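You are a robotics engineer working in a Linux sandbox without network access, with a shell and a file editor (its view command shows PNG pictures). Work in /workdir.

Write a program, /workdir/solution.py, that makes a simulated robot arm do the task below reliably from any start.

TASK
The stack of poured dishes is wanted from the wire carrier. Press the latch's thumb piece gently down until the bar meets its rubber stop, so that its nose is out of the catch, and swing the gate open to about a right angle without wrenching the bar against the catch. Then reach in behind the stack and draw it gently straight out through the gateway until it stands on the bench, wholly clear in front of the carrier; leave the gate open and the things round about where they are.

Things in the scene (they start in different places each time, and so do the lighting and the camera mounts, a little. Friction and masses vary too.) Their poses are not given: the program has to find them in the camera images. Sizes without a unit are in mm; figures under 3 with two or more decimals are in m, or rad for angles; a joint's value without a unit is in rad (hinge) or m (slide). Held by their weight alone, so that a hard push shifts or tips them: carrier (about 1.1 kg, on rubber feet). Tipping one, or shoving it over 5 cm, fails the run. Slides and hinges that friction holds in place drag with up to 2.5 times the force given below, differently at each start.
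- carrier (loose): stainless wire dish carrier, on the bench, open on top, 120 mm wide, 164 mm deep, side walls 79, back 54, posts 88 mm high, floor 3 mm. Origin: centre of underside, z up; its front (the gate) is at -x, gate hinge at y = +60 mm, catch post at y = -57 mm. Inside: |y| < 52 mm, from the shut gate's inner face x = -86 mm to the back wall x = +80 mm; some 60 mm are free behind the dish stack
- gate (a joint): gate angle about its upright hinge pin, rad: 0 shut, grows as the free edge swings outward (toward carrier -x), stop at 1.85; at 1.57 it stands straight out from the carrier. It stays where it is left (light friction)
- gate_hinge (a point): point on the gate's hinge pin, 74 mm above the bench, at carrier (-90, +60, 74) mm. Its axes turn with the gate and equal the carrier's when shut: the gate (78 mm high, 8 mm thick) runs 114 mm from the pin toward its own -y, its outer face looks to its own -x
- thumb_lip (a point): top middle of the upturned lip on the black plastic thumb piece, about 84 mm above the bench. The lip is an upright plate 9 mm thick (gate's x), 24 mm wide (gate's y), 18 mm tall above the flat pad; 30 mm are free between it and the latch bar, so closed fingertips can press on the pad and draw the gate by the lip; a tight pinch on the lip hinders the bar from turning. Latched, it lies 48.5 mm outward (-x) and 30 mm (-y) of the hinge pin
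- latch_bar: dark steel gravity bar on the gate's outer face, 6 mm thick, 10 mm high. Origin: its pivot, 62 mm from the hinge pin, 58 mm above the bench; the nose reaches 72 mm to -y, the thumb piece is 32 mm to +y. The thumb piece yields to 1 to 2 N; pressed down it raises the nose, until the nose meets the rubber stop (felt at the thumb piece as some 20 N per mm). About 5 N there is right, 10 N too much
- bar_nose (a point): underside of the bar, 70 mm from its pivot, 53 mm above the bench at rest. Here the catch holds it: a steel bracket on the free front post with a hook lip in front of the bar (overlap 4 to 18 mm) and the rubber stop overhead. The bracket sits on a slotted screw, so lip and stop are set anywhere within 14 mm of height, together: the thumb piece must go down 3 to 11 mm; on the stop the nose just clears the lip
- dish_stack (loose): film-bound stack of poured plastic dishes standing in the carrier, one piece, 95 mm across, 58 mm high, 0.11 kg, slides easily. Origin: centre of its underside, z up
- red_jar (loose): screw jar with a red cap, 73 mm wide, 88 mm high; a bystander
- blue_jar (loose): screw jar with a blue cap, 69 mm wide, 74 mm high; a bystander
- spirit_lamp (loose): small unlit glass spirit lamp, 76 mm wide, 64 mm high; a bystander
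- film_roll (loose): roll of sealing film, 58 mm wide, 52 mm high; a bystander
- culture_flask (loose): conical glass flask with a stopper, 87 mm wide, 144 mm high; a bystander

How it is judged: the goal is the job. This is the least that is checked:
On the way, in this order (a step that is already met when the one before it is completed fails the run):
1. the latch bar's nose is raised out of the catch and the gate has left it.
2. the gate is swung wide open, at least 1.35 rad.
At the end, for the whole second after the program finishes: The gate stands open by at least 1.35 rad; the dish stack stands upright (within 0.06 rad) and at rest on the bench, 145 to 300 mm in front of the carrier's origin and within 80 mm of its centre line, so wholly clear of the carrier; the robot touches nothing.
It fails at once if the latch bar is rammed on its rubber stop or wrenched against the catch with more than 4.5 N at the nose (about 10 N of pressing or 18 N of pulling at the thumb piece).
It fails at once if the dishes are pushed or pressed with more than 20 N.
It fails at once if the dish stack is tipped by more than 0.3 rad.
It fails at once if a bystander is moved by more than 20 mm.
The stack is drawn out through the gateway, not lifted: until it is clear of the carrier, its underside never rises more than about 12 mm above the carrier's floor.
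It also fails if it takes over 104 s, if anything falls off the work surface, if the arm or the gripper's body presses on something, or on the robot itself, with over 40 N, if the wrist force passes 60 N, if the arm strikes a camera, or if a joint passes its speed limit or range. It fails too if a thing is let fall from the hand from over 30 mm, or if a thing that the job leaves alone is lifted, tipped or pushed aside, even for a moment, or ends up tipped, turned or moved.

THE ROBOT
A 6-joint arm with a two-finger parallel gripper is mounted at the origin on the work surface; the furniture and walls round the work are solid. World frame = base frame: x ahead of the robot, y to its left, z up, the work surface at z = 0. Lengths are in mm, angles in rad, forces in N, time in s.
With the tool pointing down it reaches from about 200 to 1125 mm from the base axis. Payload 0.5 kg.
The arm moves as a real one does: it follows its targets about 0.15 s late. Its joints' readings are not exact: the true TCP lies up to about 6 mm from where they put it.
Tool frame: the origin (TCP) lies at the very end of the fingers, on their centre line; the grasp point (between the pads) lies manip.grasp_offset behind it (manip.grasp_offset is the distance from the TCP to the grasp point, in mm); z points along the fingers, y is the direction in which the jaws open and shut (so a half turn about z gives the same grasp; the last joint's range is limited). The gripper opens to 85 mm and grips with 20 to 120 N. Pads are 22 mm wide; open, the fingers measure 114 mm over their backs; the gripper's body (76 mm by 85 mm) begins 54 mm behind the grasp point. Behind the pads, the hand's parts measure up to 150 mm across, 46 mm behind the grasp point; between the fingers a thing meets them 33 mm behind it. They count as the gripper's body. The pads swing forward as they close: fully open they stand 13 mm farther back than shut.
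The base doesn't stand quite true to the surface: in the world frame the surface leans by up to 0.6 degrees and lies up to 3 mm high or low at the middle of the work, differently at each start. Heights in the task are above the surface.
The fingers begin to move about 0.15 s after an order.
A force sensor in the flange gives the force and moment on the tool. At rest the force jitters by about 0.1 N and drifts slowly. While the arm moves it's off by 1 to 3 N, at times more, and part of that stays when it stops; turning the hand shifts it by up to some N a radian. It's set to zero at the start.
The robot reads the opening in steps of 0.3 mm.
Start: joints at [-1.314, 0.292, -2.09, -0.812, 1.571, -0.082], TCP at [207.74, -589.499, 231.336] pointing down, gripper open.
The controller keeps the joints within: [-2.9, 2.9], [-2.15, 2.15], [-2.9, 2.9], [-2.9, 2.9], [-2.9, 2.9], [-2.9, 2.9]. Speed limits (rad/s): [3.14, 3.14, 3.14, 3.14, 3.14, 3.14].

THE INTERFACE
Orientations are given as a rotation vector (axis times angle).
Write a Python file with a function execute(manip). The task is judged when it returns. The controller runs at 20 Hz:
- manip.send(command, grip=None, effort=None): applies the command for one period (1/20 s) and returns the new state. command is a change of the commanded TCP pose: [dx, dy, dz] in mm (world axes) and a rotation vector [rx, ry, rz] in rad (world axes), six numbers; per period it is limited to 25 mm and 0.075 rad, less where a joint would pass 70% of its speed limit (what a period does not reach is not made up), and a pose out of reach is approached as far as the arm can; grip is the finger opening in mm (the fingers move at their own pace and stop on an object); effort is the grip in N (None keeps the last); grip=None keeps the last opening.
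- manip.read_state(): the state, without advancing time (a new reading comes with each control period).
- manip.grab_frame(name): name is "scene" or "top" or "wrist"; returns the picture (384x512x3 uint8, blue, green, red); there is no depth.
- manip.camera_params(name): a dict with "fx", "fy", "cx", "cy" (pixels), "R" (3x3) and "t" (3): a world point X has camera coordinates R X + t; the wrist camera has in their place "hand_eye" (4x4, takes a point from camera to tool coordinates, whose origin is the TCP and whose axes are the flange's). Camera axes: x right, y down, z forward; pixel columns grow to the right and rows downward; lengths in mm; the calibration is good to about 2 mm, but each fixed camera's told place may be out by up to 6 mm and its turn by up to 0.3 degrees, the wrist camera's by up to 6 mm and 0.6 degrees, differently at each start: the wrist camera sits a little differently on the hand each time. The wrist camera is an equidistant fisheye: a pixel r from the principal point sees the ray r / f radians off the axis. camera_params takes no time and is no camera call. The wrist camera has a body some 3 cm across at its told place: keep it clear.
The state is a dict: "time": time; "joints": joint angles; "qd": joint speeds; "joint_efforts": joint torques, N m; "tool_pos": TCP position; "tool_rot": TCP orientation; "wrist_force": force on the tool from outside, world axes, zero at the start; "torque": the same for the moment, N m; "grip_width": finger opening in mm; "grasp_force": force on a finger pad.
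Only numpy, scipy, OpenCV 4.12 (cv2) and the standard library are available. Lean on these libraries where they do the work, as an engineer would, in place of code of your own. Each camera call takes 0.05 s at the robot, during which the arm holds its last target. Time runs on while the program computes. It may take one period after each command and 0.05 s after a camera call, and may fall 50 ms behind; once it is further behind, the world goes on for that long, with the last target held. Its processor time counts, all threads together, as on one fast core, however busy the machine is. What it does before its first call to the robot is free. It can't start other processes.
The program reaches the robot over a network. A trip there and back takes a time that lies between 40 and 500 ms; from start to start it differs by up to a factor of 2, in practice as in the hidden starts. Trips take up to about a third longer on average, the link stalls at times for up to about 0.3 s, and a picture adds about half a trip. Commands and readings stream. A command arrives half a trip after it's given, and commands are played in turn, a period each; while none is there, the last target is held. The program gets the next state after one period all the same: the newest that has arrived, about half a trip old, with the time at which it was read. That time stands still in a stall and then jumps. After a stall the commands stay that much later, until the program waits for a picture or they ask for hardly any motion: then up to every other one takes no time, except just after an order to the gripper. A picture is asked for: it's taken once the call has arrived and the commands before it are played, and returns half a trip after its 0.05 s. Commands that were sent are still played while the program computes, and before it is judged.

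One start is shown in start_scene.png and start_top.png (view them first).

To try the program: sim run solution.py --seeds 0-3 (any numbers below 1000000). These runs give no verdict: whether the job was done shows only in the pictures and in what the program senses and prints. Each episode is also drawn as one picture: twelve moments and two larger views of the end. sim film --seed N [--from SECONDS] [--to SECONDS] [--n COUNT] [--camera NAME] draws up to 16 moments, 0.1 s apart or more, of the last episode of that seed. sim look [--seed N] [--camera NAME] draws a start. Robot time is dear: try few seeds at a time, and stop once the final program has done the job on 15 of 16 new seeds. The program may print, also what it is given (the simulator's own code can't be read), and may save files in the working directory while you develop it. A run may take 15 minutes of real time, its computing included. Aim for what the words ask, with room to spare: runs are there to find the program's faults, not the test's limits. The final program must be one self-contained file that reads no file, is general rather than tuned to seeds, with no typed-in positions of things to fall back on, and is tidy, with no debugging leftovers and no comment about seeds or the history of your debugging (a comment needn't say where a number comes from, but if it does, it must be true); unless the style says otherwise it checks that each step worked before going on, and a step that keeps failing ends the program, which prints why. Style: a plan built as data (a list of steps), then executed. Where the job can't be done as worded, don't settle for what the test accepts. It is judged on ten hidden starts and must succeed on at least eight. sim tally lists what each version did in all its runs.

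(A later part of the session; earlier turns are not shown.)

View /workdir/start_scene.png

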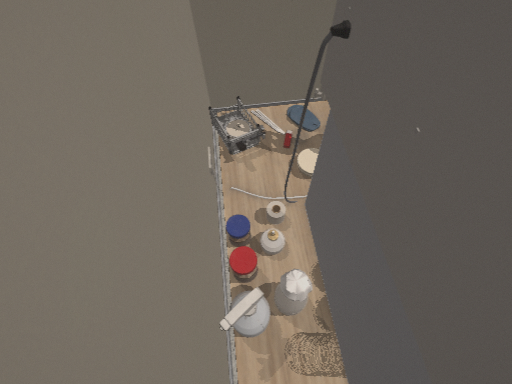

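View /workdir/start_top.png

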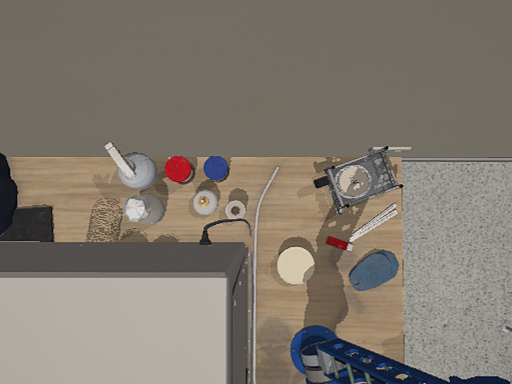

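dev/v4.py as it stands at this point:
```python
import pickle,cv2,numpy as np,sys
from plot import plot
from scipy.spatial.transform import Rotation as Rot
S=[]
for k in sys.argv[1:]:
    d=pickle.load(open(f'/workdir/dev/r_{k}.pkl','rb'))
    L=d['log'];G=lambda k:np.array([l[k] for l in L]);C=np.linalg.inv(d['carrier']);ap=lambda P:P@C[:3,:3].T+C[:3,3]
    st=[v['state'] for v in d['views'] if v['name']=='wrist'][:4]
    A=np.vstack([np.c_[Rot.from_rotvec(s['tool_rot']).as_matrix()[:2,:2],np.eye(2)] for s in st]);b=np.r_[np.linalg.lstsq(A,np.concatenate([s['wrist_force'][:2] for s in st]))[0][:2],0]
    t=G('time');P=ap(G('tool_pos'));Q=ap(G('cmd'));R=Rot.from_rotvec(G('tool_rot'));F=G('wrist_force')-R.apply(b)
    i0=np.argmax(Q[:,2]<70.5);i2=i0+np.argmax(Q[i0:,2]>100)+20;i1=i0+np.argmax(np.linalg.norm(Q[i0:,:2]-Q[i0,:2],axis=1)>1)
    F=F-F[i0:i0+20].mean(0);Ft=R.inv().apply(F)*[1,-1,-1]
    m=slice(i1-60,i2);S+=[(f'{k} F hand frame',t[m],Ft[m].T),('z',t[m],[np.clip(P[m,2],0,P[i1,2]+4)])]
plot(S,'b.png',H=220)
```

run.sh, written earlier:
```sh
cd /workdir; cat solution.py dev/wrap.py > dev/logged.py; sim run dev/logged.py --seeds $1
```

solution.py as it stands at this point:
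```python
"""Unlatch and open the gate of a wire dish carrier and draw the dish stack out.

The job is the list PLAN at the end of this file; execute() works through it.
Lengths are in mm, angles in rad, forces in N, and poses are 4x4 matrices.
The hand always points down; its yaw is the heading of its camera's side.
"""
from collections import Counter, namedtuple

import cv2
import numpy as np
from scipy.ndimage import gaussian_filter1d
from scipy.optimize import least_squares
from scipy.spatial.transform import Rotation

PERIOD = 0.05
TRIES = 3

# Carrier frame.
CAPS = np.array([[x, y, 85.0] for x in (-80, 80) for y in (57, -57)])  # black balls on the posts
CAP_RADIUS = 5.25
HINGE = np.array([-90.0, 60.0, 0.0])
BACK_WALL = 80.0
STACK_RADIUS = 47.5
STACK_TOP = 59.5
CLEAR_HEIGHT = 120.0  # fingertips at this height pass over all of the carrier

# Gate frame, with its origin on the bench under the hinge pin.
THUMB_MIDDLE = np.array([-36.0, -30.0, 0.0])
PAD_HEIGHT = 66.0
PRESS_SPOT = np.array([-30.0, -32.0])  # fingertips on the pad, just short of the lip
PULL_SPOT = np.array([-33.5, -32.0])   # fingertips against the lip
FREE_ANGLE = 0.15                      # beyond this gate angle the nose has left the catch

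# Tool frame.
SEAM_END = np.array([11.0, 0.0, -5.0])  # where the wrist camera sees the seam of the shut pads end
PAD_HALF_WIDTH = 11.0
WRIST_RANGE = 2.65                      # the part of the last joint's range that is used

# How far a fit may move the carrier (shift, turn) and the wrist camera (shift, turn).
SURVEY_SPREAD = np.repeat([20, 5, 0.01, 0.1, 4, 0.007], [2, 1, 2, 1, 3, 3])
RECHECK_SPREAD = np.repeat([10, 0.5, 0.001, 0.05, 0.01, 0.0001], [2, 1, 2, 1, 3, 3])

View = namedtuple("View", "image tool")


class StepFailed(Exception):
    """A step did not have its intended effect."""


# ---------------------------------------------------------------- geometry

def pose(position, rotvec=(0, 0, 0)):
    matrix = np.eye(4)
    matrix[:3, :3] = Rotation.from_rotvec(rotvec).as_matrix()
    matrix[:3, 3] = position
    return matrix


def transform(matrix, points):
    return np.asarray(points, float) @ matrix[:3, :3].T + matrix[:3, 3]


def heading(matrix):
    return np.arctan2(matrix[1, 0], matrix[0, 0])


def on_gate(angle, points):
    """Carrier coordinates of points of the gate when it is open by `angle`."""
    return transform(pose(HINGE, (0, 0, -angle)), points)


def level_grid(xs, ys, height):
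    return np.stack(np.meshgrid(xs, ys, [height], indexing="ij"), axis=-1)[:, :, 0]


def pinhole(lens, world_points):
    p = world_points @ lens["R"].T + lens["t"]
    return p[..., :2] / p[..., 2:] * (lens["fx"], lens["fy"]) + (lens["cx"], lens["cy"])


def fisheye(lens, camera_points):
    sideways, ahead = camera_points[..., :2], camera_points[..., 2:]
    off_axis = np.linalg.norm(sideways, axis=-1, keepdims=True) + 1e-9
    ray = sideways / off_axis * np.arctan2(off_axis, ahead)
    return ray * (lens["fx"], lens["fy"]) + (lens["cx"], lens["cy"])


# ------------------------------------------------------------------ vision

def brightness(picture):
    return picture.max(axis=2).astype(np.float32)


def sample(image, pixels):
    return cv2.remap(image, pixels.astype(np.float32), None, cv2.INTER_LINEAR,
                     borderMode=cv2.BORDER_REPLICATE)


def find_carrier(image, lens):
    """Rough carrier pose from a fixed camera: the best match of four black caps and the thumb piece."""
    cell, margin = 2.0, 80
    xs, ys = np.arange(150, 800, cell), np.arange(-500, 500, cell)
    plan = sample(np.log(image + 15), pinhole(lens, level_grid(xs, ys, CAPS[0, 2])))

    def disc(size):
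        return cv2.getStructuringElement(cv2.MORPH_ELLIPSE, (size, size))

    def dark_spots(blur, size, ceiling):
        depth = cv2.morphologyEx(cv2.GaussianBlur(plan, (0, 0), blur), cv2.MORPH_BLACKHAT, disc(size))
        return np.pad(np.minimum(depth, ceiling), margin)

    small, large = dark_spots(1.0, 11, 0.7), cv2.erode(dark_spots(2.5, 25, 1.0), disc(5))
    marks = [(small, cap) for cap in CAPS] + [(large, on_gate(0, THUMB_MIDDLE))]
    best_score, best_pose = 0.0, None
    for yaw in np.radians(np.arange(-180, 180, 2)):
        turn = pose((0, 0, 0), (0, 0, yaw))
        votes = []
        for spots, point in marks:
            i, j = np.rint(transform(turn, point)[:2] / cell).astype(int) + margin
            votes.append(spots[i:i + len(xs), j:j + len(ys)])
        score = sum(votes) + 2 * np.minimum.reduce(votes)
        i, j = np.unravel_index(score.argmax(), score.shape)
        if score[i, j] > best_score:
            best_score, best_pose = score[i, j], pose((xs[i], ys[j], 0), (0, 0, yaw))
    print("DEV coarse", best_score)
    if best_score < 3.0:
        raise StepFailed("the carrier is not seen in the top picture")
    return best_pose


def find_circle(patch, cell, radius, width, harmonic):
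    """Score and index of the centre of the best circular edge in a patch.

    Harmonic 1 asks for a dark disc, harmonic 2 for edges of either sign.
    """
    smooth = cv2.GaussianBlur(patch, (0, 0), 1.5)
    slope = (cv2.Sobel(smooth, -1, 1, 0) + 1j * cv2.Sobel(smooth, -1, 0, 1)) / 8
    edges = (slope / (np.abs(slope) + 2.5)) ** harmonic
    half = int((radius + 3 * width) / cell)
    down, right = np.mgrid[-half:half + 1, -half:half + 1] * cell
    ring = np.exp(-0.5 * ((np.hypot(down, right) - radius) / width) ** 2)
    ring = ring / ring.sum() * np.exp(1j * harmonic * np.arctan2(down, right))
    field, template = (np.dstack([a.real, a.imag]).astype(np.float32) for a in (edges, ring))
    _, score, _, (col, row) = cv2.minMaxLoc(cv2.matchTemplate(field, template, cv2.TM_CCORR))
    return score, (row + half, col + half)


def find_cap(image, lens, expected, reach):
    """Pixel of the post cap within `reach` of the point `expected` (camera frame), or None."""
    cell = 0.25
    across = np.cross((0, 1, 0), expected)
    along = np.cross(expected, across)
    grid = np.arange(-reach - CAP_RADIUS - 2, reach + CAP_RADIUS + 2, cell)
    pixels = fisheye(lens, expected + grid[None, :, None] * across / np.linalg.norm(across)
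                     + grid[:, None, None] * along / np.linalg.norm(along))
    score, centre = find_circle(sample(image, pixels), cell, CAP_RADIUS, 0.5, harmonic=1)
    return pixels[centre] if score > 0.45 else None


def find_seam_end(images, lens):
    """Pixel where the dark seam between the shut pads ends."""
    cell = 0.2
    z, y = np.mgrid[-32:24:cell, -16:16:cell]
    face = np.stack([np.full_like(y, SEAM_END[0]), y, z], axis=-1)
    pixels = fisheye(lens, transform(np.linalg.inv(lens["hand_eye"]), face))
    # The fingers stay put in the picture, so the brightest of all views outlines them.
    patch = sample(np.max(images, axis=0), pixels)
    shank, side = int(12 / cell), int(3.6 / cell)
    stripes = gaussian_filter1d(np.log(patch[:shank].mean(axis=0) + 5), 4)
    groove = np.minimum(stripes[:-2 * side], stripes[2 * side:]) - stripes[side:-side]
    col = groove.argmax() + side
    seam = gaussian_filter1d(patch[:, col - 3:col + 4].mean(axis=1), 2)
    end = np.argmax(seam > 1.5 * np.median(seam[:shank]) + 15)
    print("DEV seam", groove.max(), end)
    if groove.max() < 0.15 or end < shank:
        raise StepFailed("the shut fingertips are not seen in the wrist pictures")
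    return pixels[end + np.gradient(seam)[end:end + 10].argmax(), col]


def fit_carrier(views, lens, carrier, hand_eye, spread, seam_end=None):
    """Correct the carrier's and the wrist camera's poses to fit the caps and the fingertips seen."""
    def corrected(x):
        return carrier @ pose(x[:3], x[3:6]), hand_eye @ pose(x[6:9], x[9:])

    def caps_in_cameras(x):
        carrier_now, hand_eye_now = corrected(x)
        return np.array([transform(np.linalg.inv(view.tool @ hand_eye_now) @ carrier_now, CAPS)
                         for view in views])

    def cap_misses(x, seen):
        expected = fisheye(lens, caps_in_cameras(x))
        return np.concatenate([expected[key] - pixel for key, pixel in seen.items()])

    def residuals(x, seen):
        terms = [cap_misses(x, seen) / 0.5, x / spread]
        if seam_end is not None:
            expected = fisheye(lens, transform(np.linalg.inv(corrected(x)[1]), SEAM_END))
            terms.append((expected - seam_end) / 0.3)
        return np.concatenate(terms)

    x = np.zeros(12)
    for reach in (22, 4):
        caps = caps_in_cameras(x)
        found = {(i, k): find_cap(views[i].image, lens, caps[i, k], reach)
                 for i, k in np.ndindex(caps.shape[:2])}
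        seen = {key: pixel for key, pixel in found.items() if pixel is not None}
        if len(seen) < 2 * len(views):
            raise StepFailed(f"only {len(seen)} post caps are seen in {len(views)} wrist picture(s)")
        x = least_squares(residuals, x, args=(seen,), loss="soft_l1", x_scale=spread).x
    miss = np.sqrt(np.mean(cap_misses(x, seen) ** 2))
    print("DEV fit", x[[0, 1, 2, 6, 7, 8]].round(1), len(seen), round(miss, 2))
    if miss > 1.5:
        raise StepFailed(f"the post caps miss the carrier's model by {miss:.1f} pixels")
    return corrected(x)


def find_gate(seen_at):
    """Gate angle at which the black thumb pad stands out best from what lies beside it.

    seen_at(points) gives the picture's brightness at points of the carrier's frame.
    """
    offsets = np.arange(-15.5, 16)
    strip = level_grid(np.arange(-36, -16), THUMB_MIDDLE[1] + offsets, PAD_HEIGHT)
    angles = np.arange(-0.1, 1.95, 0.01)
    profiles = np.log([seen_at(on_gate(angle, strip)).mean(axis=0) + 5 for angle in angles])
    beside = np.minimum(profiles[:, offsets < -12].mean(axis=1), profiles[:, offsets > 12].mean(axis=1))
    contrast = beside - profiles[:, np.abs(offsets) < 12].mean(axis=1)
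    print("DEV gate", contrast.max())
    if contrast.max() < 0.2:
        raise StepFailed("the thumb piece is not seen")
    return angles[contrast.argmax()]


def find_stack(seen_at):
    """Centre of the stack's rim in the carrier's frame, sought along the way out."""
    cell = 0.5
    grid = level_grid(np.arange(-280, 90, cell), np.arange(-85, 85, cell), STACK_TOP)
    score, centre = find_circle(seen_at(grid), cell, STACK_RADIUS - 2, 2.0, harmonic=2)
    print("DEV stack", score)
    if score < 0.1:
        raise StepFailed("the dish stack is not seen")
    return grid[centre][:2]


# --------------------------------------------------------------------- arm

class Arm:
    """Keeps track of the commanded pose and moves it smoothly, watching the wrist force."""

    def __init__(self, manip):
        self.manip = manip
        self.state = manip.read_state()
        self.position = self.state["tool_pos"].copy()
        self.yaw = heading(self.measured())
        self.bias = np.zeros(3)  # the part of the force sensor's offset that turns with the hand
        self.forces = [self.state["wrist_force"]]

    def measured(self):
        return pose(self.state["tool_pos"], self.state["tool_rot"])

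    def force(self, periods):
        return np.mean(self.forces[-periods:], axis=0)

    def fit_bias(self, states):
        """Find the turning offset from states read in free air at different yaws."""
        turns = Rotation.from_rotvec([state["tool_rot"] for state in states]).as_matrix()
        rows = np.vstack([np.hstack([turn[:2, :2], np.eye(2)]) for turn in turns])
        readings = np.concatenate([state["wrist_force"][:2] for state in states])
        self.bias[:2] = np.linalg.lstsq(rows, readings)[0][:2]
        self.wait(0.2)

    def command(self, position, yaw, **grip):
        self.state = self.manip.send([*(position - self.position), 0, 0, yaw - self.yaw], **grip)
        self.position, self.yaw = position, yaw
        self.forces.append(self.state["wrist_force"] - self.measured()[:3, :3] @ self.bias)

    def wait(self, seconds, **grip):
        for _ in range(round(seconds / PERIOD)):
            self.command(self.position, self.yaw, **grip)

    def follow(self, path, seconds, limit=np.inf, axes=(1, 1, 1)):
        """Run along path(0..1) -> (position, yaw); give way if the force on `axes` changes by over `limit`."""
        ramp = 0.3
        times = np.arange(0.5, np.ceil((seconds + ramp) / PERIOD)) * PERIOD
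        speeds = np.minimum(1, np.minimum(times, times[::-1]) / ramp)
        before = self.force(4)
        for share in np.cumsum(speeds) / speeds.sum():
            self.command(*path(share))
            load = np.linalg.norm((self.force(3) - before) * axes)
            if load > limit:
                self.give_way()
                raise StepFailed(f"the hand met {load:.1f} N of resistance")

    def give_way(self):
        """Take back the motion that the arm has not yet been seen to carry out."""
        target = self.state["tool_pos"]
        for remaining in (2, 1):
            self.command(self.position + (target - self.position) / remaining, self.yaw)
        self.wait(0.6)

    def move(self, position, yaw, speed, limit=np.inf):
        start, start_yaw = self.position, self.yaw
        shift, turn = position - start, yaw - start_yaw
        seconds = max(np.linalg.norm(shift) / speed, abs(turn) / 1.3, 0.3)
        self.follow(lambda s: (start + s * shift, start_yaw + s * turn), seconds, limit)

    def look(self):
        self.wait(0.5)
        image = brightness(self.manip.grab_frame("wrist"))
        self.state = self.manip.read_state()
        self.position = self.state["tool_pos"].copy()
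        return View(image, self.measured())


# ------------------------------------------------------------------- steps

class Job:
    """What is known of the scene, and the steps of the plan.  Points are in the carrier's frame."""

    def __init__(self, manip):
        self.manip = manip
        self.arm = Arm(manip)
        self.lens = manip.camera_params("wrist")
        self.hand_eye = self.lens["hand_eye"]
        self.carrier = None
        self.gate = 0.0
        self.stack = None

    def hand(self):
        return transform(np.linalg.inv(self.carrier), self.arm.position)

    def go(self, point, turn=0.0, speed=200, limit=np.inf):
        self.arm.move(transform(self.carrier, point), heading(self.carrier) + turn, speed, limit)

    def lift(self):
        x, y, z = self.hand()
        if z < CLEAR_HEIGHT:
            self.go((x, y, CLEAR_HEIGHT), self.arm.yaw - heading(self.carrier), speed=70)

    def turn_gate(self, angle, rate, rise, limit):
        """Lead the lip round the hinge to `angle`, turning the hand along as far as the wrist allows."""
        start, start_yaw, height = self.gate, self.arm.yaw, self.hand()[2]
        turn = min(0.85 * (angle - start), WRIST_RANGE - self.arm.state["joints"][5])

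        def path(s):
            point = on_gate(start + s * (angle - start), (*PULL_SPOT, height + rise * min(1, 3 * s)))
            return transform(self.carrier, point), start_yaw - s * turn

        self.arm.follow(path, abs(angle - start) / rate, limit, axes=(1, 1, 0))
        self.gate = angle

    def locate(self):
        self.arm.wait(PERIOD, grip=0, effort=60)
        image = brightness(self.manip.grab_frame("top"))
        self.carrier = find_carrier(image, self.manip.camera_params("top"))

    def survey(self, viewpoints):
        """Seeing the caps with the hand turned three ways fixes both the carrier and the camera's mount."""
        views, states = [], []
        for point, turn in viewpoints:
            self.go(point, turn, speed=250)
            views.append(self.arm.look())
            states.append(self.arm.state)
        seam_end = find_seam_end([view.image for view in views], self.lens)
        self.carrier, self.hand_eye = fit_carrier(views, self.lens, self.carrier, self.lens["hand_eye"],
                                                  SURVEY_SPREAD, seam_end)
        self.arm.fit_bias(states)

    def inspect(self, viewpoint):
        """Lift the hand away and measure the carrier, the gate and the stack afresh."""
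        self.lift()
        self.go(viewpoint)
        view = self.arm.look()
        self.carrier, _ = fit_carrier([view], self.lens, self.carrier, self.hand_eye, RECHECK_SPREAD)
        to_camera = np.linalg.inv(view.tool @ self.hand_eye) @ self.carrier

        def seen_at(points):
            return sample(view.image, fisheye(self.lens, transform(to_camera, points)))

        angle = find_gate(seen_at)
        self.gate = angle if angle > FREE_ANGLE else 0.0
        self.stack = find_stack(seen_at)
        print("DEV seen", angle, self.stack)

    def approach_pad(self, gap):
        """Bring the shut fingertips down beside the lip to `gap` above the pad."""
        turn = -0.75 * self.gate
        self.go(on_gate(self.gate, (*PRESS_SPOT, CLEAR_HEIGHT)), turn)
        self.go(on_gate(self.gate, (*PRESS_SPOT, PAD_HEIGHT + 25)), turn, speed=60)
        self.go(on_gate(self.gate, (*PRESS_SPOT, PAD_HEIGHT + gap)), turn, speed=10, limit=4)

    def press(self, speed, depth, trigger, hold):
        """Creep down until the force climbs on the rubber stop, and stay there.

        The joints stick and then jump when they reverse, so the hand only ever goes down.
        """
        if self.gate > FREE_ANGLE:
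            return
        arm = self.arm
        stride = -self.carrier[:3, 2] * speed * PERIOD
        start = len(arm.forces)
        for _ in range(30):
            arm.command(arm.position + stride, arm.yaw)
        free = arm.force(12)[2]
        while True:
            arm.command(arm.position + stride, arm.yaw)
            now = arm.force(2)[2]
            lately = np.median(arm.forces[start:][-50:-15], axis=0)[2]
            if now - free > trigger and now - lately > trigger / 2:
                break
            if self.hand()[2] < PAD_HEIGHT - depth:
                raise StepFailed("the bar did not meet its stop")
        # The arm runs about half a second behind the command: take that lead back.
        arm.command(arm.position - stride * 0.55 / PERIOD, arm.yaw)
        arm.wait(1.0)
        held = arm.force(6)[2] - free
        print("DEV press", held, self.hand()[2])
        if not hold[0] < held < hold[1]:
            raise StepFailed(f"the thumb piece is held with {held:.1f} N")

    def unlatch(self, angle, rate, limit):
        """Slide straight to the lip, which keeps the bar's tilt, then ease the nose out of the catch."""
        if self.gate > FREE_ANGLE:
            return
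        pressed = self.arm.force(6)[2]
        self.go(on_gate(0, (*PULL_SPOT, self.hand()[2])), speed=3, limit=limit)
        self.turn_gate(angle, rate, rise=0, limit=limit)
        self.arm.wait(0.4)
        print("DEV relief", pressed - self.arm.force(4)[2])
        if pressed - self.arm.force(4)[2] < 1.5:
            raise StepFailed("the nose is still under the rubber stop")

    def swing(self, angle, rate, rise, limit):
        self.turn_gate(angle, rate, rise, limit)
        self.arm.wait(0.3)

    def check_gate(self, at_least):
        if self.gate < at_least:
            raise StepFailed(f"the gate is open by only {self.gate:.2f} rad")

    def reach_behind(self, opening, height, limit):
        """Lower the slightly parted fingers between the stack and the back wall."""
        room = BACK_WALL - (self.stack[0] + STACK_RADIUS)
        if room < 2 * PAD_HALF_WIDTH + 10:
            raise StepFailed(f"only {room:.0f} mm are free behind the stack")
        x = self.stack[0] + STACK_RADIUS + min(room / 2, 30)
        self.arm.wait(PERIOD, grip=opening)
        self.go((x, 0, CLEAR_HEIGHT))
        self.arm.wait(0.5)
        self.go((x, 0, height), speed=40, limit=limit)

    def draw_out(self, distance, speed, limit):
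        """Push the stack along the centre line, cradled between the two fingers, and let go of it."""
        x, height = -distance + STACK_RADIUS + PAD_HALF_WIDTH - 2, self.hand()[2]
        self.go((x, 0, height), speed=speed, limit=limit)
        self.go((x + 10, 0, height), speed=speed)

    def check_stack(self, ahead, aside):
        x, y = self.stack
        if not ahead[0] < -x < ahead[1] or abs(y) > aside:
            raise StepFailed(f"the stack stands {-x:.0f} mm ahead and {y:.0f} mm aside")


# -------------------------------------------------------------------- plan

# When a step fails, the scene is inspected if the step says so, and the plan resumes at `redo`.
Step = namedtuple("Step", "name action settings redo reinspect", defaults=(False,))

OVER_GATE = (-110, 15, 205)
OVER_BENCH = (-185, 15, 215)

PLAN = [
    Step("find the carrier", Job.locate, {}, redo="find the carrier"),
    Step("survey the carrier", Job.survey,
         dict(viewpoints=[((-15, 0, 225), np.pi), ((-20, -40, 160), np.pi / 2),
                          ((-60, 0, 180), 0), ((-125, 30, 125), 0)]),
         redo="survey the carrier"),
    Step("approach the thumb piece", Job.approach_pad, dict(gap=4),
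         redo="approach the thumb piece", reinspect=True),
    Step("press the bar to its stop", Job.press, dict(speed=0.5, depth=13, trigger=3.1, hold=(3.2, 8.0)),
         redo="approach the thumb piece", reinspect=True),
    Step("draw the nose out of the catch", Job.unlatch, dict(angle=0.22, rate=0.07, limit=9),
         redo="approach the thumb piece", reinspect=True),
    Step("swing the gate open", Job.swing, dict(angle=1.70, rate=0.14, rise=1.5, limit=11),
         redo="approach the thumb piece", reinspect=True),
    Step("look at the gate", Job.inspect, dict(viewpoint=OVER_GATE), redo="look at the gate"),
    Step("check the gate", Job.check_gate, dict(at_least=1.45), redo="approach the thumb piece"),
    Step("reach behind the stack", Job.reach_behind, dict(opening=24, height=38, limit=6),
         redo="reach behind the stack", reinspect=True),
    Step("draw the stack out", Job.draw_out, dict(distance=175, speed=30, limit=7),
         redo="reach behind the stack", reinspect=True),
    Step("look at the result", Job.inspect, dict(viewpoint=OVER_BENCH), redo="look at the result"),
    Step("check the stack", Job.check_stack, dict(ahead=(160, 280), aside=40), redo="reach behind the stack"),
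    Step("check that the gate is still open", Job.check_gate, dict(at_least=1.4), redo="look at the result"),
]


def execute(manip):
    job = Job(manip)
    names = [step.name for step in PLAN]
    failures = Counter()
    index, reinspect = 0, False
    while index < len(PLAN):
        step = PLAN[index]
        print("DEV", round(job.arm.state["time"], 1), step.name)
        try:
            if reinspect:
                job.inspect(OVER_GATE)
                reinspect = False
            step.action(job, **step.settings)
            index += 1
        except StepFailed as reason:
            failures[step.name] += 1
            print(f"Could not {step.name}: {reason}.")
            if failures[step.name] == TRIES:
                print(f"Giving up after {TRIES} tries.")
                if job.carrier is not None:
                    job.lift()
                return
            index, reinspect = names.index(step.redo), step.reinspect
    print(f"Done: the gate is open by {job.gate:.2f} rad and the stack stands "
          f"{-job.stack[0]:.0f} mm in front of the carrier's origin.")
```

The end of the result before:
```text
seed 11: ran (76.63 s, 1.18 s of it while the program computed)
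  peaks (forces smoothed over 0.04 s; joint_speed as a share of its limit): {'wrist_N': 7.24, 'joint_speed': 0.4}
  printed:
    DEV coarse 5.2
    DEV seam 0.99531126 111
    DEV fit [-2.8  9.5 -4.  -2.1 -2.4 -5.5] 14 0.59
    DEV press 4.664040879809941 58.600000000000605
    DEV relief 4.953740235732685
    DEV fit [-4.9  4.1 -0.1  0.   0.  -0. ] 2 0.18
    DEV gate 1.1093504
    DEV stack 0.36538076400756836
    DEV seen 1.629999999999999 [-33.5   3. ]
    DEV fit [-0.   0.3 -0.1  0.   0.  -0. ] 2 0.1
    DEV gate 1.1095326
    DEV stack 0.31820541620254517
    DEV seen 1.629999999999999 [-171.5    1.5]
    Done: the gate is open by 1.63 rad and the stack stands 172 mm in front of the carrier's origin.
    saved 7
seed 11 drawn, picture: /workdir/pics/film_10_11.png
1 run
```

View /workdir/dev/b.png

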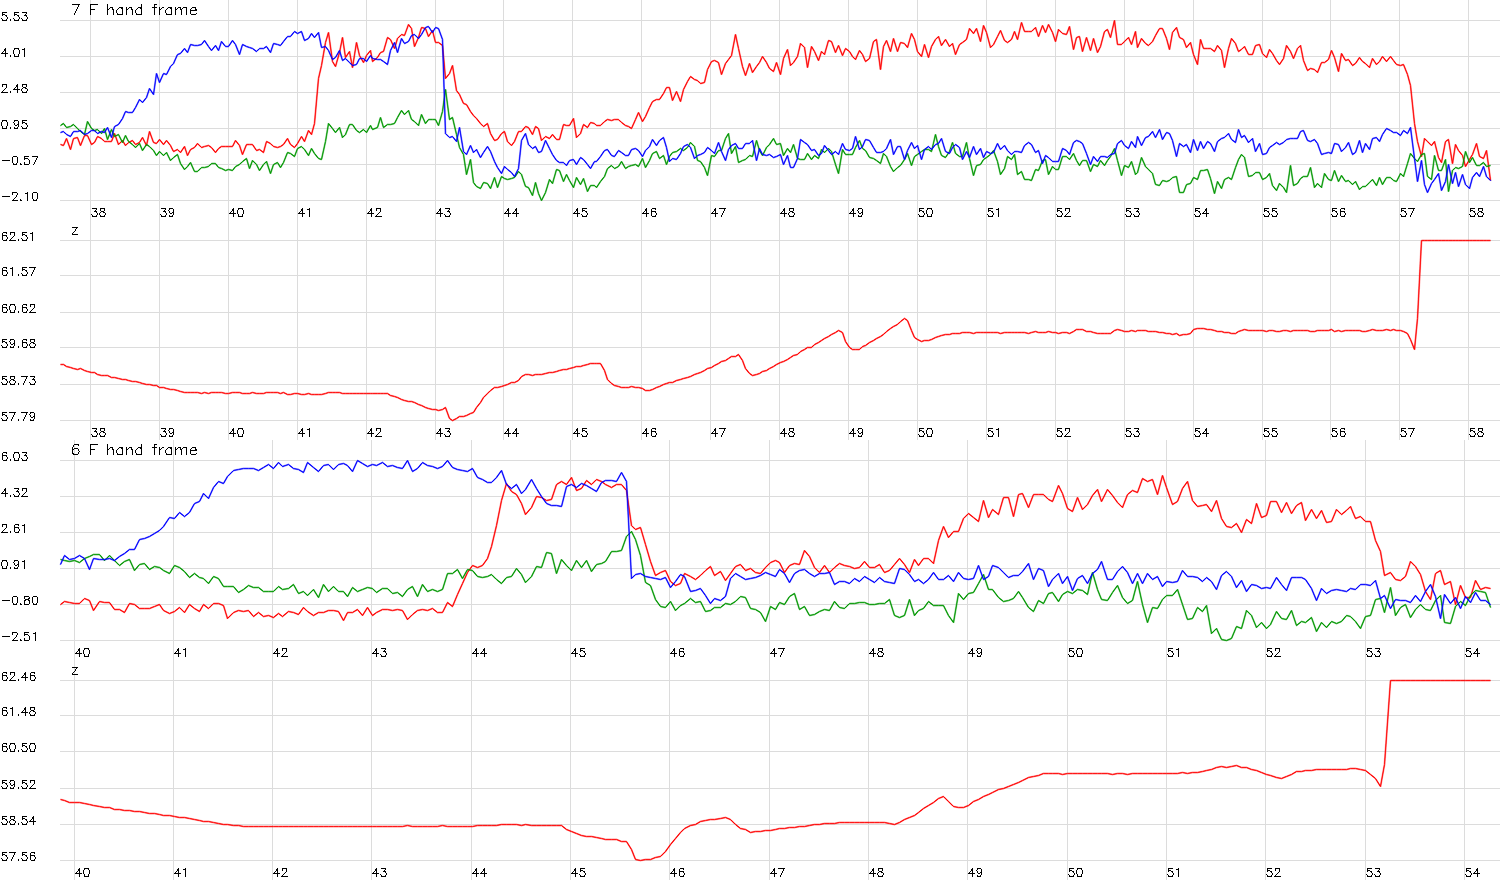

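```bash
cd /workdir; python3 - <<'E'
import re
s=open('solution.py').read()
def rep(a,b):
    global s
    assert s.count(a)==1,a
    s=s.replace(a,b)
def between(a,b,new):
    global s
    i=s.index(a);j=s.index(b,i);s=s[:i]+new+s[j:]
between("PRESS_SPOT =","\n# Tool frame",'''FREE_ANGLE = 0.15  # beyond this gate angle the nose has left the catch
# The fingertips press just short of the lip and across the pad's edge nearest the bar's pivot,
# where sliding on the tilted pad does not change how far it is down.
PRESS_SPOT = np.array([-30.0, -39.0])
# They end the swing against the lip and nearer the hinge: the lip is too grippy for them to slide
# outward, so a path that kept its radius could tow the carrier.
LIP_SPOT = np.array([-33.0, -30.0])
''')
between("    def turn_gate","    def locate",'''    def lead_gate(self, angle, end, rate, limit):
        """Go round the hinge to `angle` while shifting from the press spot to `end` on the gate.

        The hand turns along with the gate as far as the wrist allows.
        """
        start_angle, start_yaw = self.gate, self.arm.yaw
        start = np.append(PRESS_SPOT, self.hand()[2])
        turn = min(0.9 * (angle - start_angle), WRIST_RANGE - self.arm.state["joints"][5])

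        def path(s):
            point = on_gate(start_angle + s * (angle - start_angle), start + s * (end - start))
            return transform(self.carrier, point), start_yaw - s * turn

        self.arm.follow(path, abs(angle - start_angle) / rate, limit, axes=(1, 1, 0))
        self.arm.wait(0.4)
        self.gate = angle

''')
between("    def press(","    def check_gate",'''    def press(self, speed, depth, trigger, hold):
        """Creep down until the force climbs on the rubber stop, and stay there.

        The joints stick and then jump when they reverse, so the hand only ever goes down.
        """
        if self.gate > FREE_ANGLE:
            return
        arm = self.arm
        stride = -self.carrier[:3, 2] * speed * PERIOD
        for _ in range(30):
            arm.command(arm.position + stride, arm.yaw)
        free = arm.force(12)[2]
        while self.hand()[2] > PAD_HEIGHT - depth:
            arm.command(arm.position + stride, arm.yaw)
            now, lately = arm.force(2)[2], np.median(arm.forces[-50:-15], axis=0)[2]
            if now - free > trigger and now - lately > trigger / 2:
                arm.command(arm.position - stride * ARM_DELAY / PERIOD, arm.yaw)
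                arm.wait(1.0)
                held = arm.force(6)[2] - free
                print("DEV press", held, self.hand()[2])
                if held > hold[1]:
                    raise StepFailed(f"the thumb piece is pressed with {held:.1f} N")
                if held > hold[0]:
                    return
        raise StepFailed("the bar did not meet its stop")

    def unlatch(self, angle, rate, limit):
        """Ease the gate open with the thumb piece held down; the press slackens as the nose leaves the stop."""
        if self.gate > FREE_ANGLE:
            return
        pressed = self.arm.force(6)[2]
        self.lead_gate(angle, np.append(PRESS_SPOT, self.hand()[2]), rate, limit)
        print("DEV relief", pressed - self.arm.force(4)[2])
        if pressed - self.arm.force(4)[2] < 1.5:
            raise StepFailed("the nose is still under the rubber stop")

    def swing(self, angle, rate, limit):
        """Draw the gate round by the lip, letting the thumb piece come up on the way."""
        self.lead_gate(angle, np.append(LIP_SPOT, PAD_HEIGHT + 3), rate, limit)

''')
rep("TRIES = 3\n","ARM_DELAY = 0.55  # s from giving a command to reading its effect\nTRIES = 3\n")
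rep("trigger=3.1, hold=(3.2, 8.0)","trigger=3.5, hold=(3.8, 8.5)")
rep("depth=13","depth=11")
rep("angle=0.22, rate=0.07","angle=0.3, rate=0.07")
rep("angle=1.70, rate=0.14, rise=1.5, limit=11","angle=1.6, rate=0.3, limit=10")
open('solution.py','w').write(s)
E
sh dev/run.sh 11,12,7 | grep -v "DEV [0-9]"; cd dev; python3 v4.py 8 9 10
```

View /workdir/dev/b.png

```text
seed 11: ran (67.93 s, 1.21 s of it while the program computed)
  peaks (forces smoothed over 0.04 s; joint_speed as a share of its limit): {'wrist_N': 5.7, 'joint_speed': 0.4}
  printed:
    DEV coarse 5.2
    DEV seam 0.99531126 111
    DEV fit [-2.8  9.5 -4.  -2.1 -2.4 -5.5] 14 0.59
    DEV press 5.263207399763844 59.6250000000005
    DEV relief 4.514533346547391
    DEV fit [ 0.2 -0.8 -0.1 -0.   0.  -0. ] 2 0.19
    DEV gate 1.1307313
    DEV stack 0.3605336546897888
    DEV seen 1.639999999999999 [-33.5   3. ]
    DEV fit [-0.   0.3 -0.1  0.   0.  -0. ] 2 0.18
    DEV gate 1.1236122
    DEV stack 0.30889907479286194
    DEV seen 1.629999999999999 [-171.5    1.5]
    Done: the gate is open by 1.63 rad and the stack stands 172 mm in front of the carrier's origin.
    saved 10
seed 12: ran (67.41 s, 1.57 s of it while the program computed)
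  peaks (forces smoothed over 0.04 s; joint_speed as a share of its limit): {'wrist_N': 5.84, 'joint_speed': 0.4}
  printed:
    DEV coarse 5.0671663
    DEV seam 0.85022736 155
    DEV fit [ 5.5 -3.1 -0.  -1.7  2.3  2.2] 13 0.57
    DEV press 4.959237822724709 59.89999999999917
    DEV relief 4.140642354673918
    DEV fit [-0.  -0.7 -0.1 -0.   0.  -0. ] 2 0.1
    DEV gate 0.8260615
    DEV stack 0.2747501730918884
    DEV seen 1.669999999999999 [-35.5  -3.5]
    DEV fit [ 0.  -0.2 -0.1  0.   0.  -0. ] 2 0.18
    DEV gate 0.6989808
    DEV stack 0.2483712136745453
    DEV seen 1.629999999999999 [-173.5    1.5]
    Done: the gate is open by 1.63 rad and the stack stands 174 mm in front of the carrier's origin.
    saved 8
seed 7: ran (66.48 s, 1.21 s of it while the program computed)
  peaks (forces smoothed over 0.04 s; joint_speed as a share of its limit): {'wrist_N': 7.03, 'joint_speed': 0.4}
  printed:
    DEV coarse 4.95331
    DEV seam 0.812408 146
    DEV fit [-1.7 -2.1 -2.6  0.6  1.4 -1.2] 13 0.63
    DEV press 5.354951610452032 60.750000000000156
    DEV relief 4.237089305667877
    DEV fit [ 0.2 -0.7 -0.1 -0.   0.  -0. ] 2 0.18
    DEV gate 0.62423396
    DEV stack 0.3564927875995636
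    DEV seen 1.639999999999999 [-33.5   2.5]
    DEV fit [-0.2  0.7 -0.   0.   0.  -0. ] 2 0.01
    DEV gate 0.7093606
    DEV stack 0.31719404458999634
    DEV seen 1.609999999999999 [-174.    2.]
    Done: the gate is open by 1.61 rad and the stack stands 174 mm in front of the carrier's origin.
    saved 9
seed 7 drawn, picture: /workdir/pics/film_13_7.png
seed 11 drawn, picture: /workdir/pics/film_13_11.png
seed 12 drawn, picture: /workdir/pics/film_13_12.png
3 run
```

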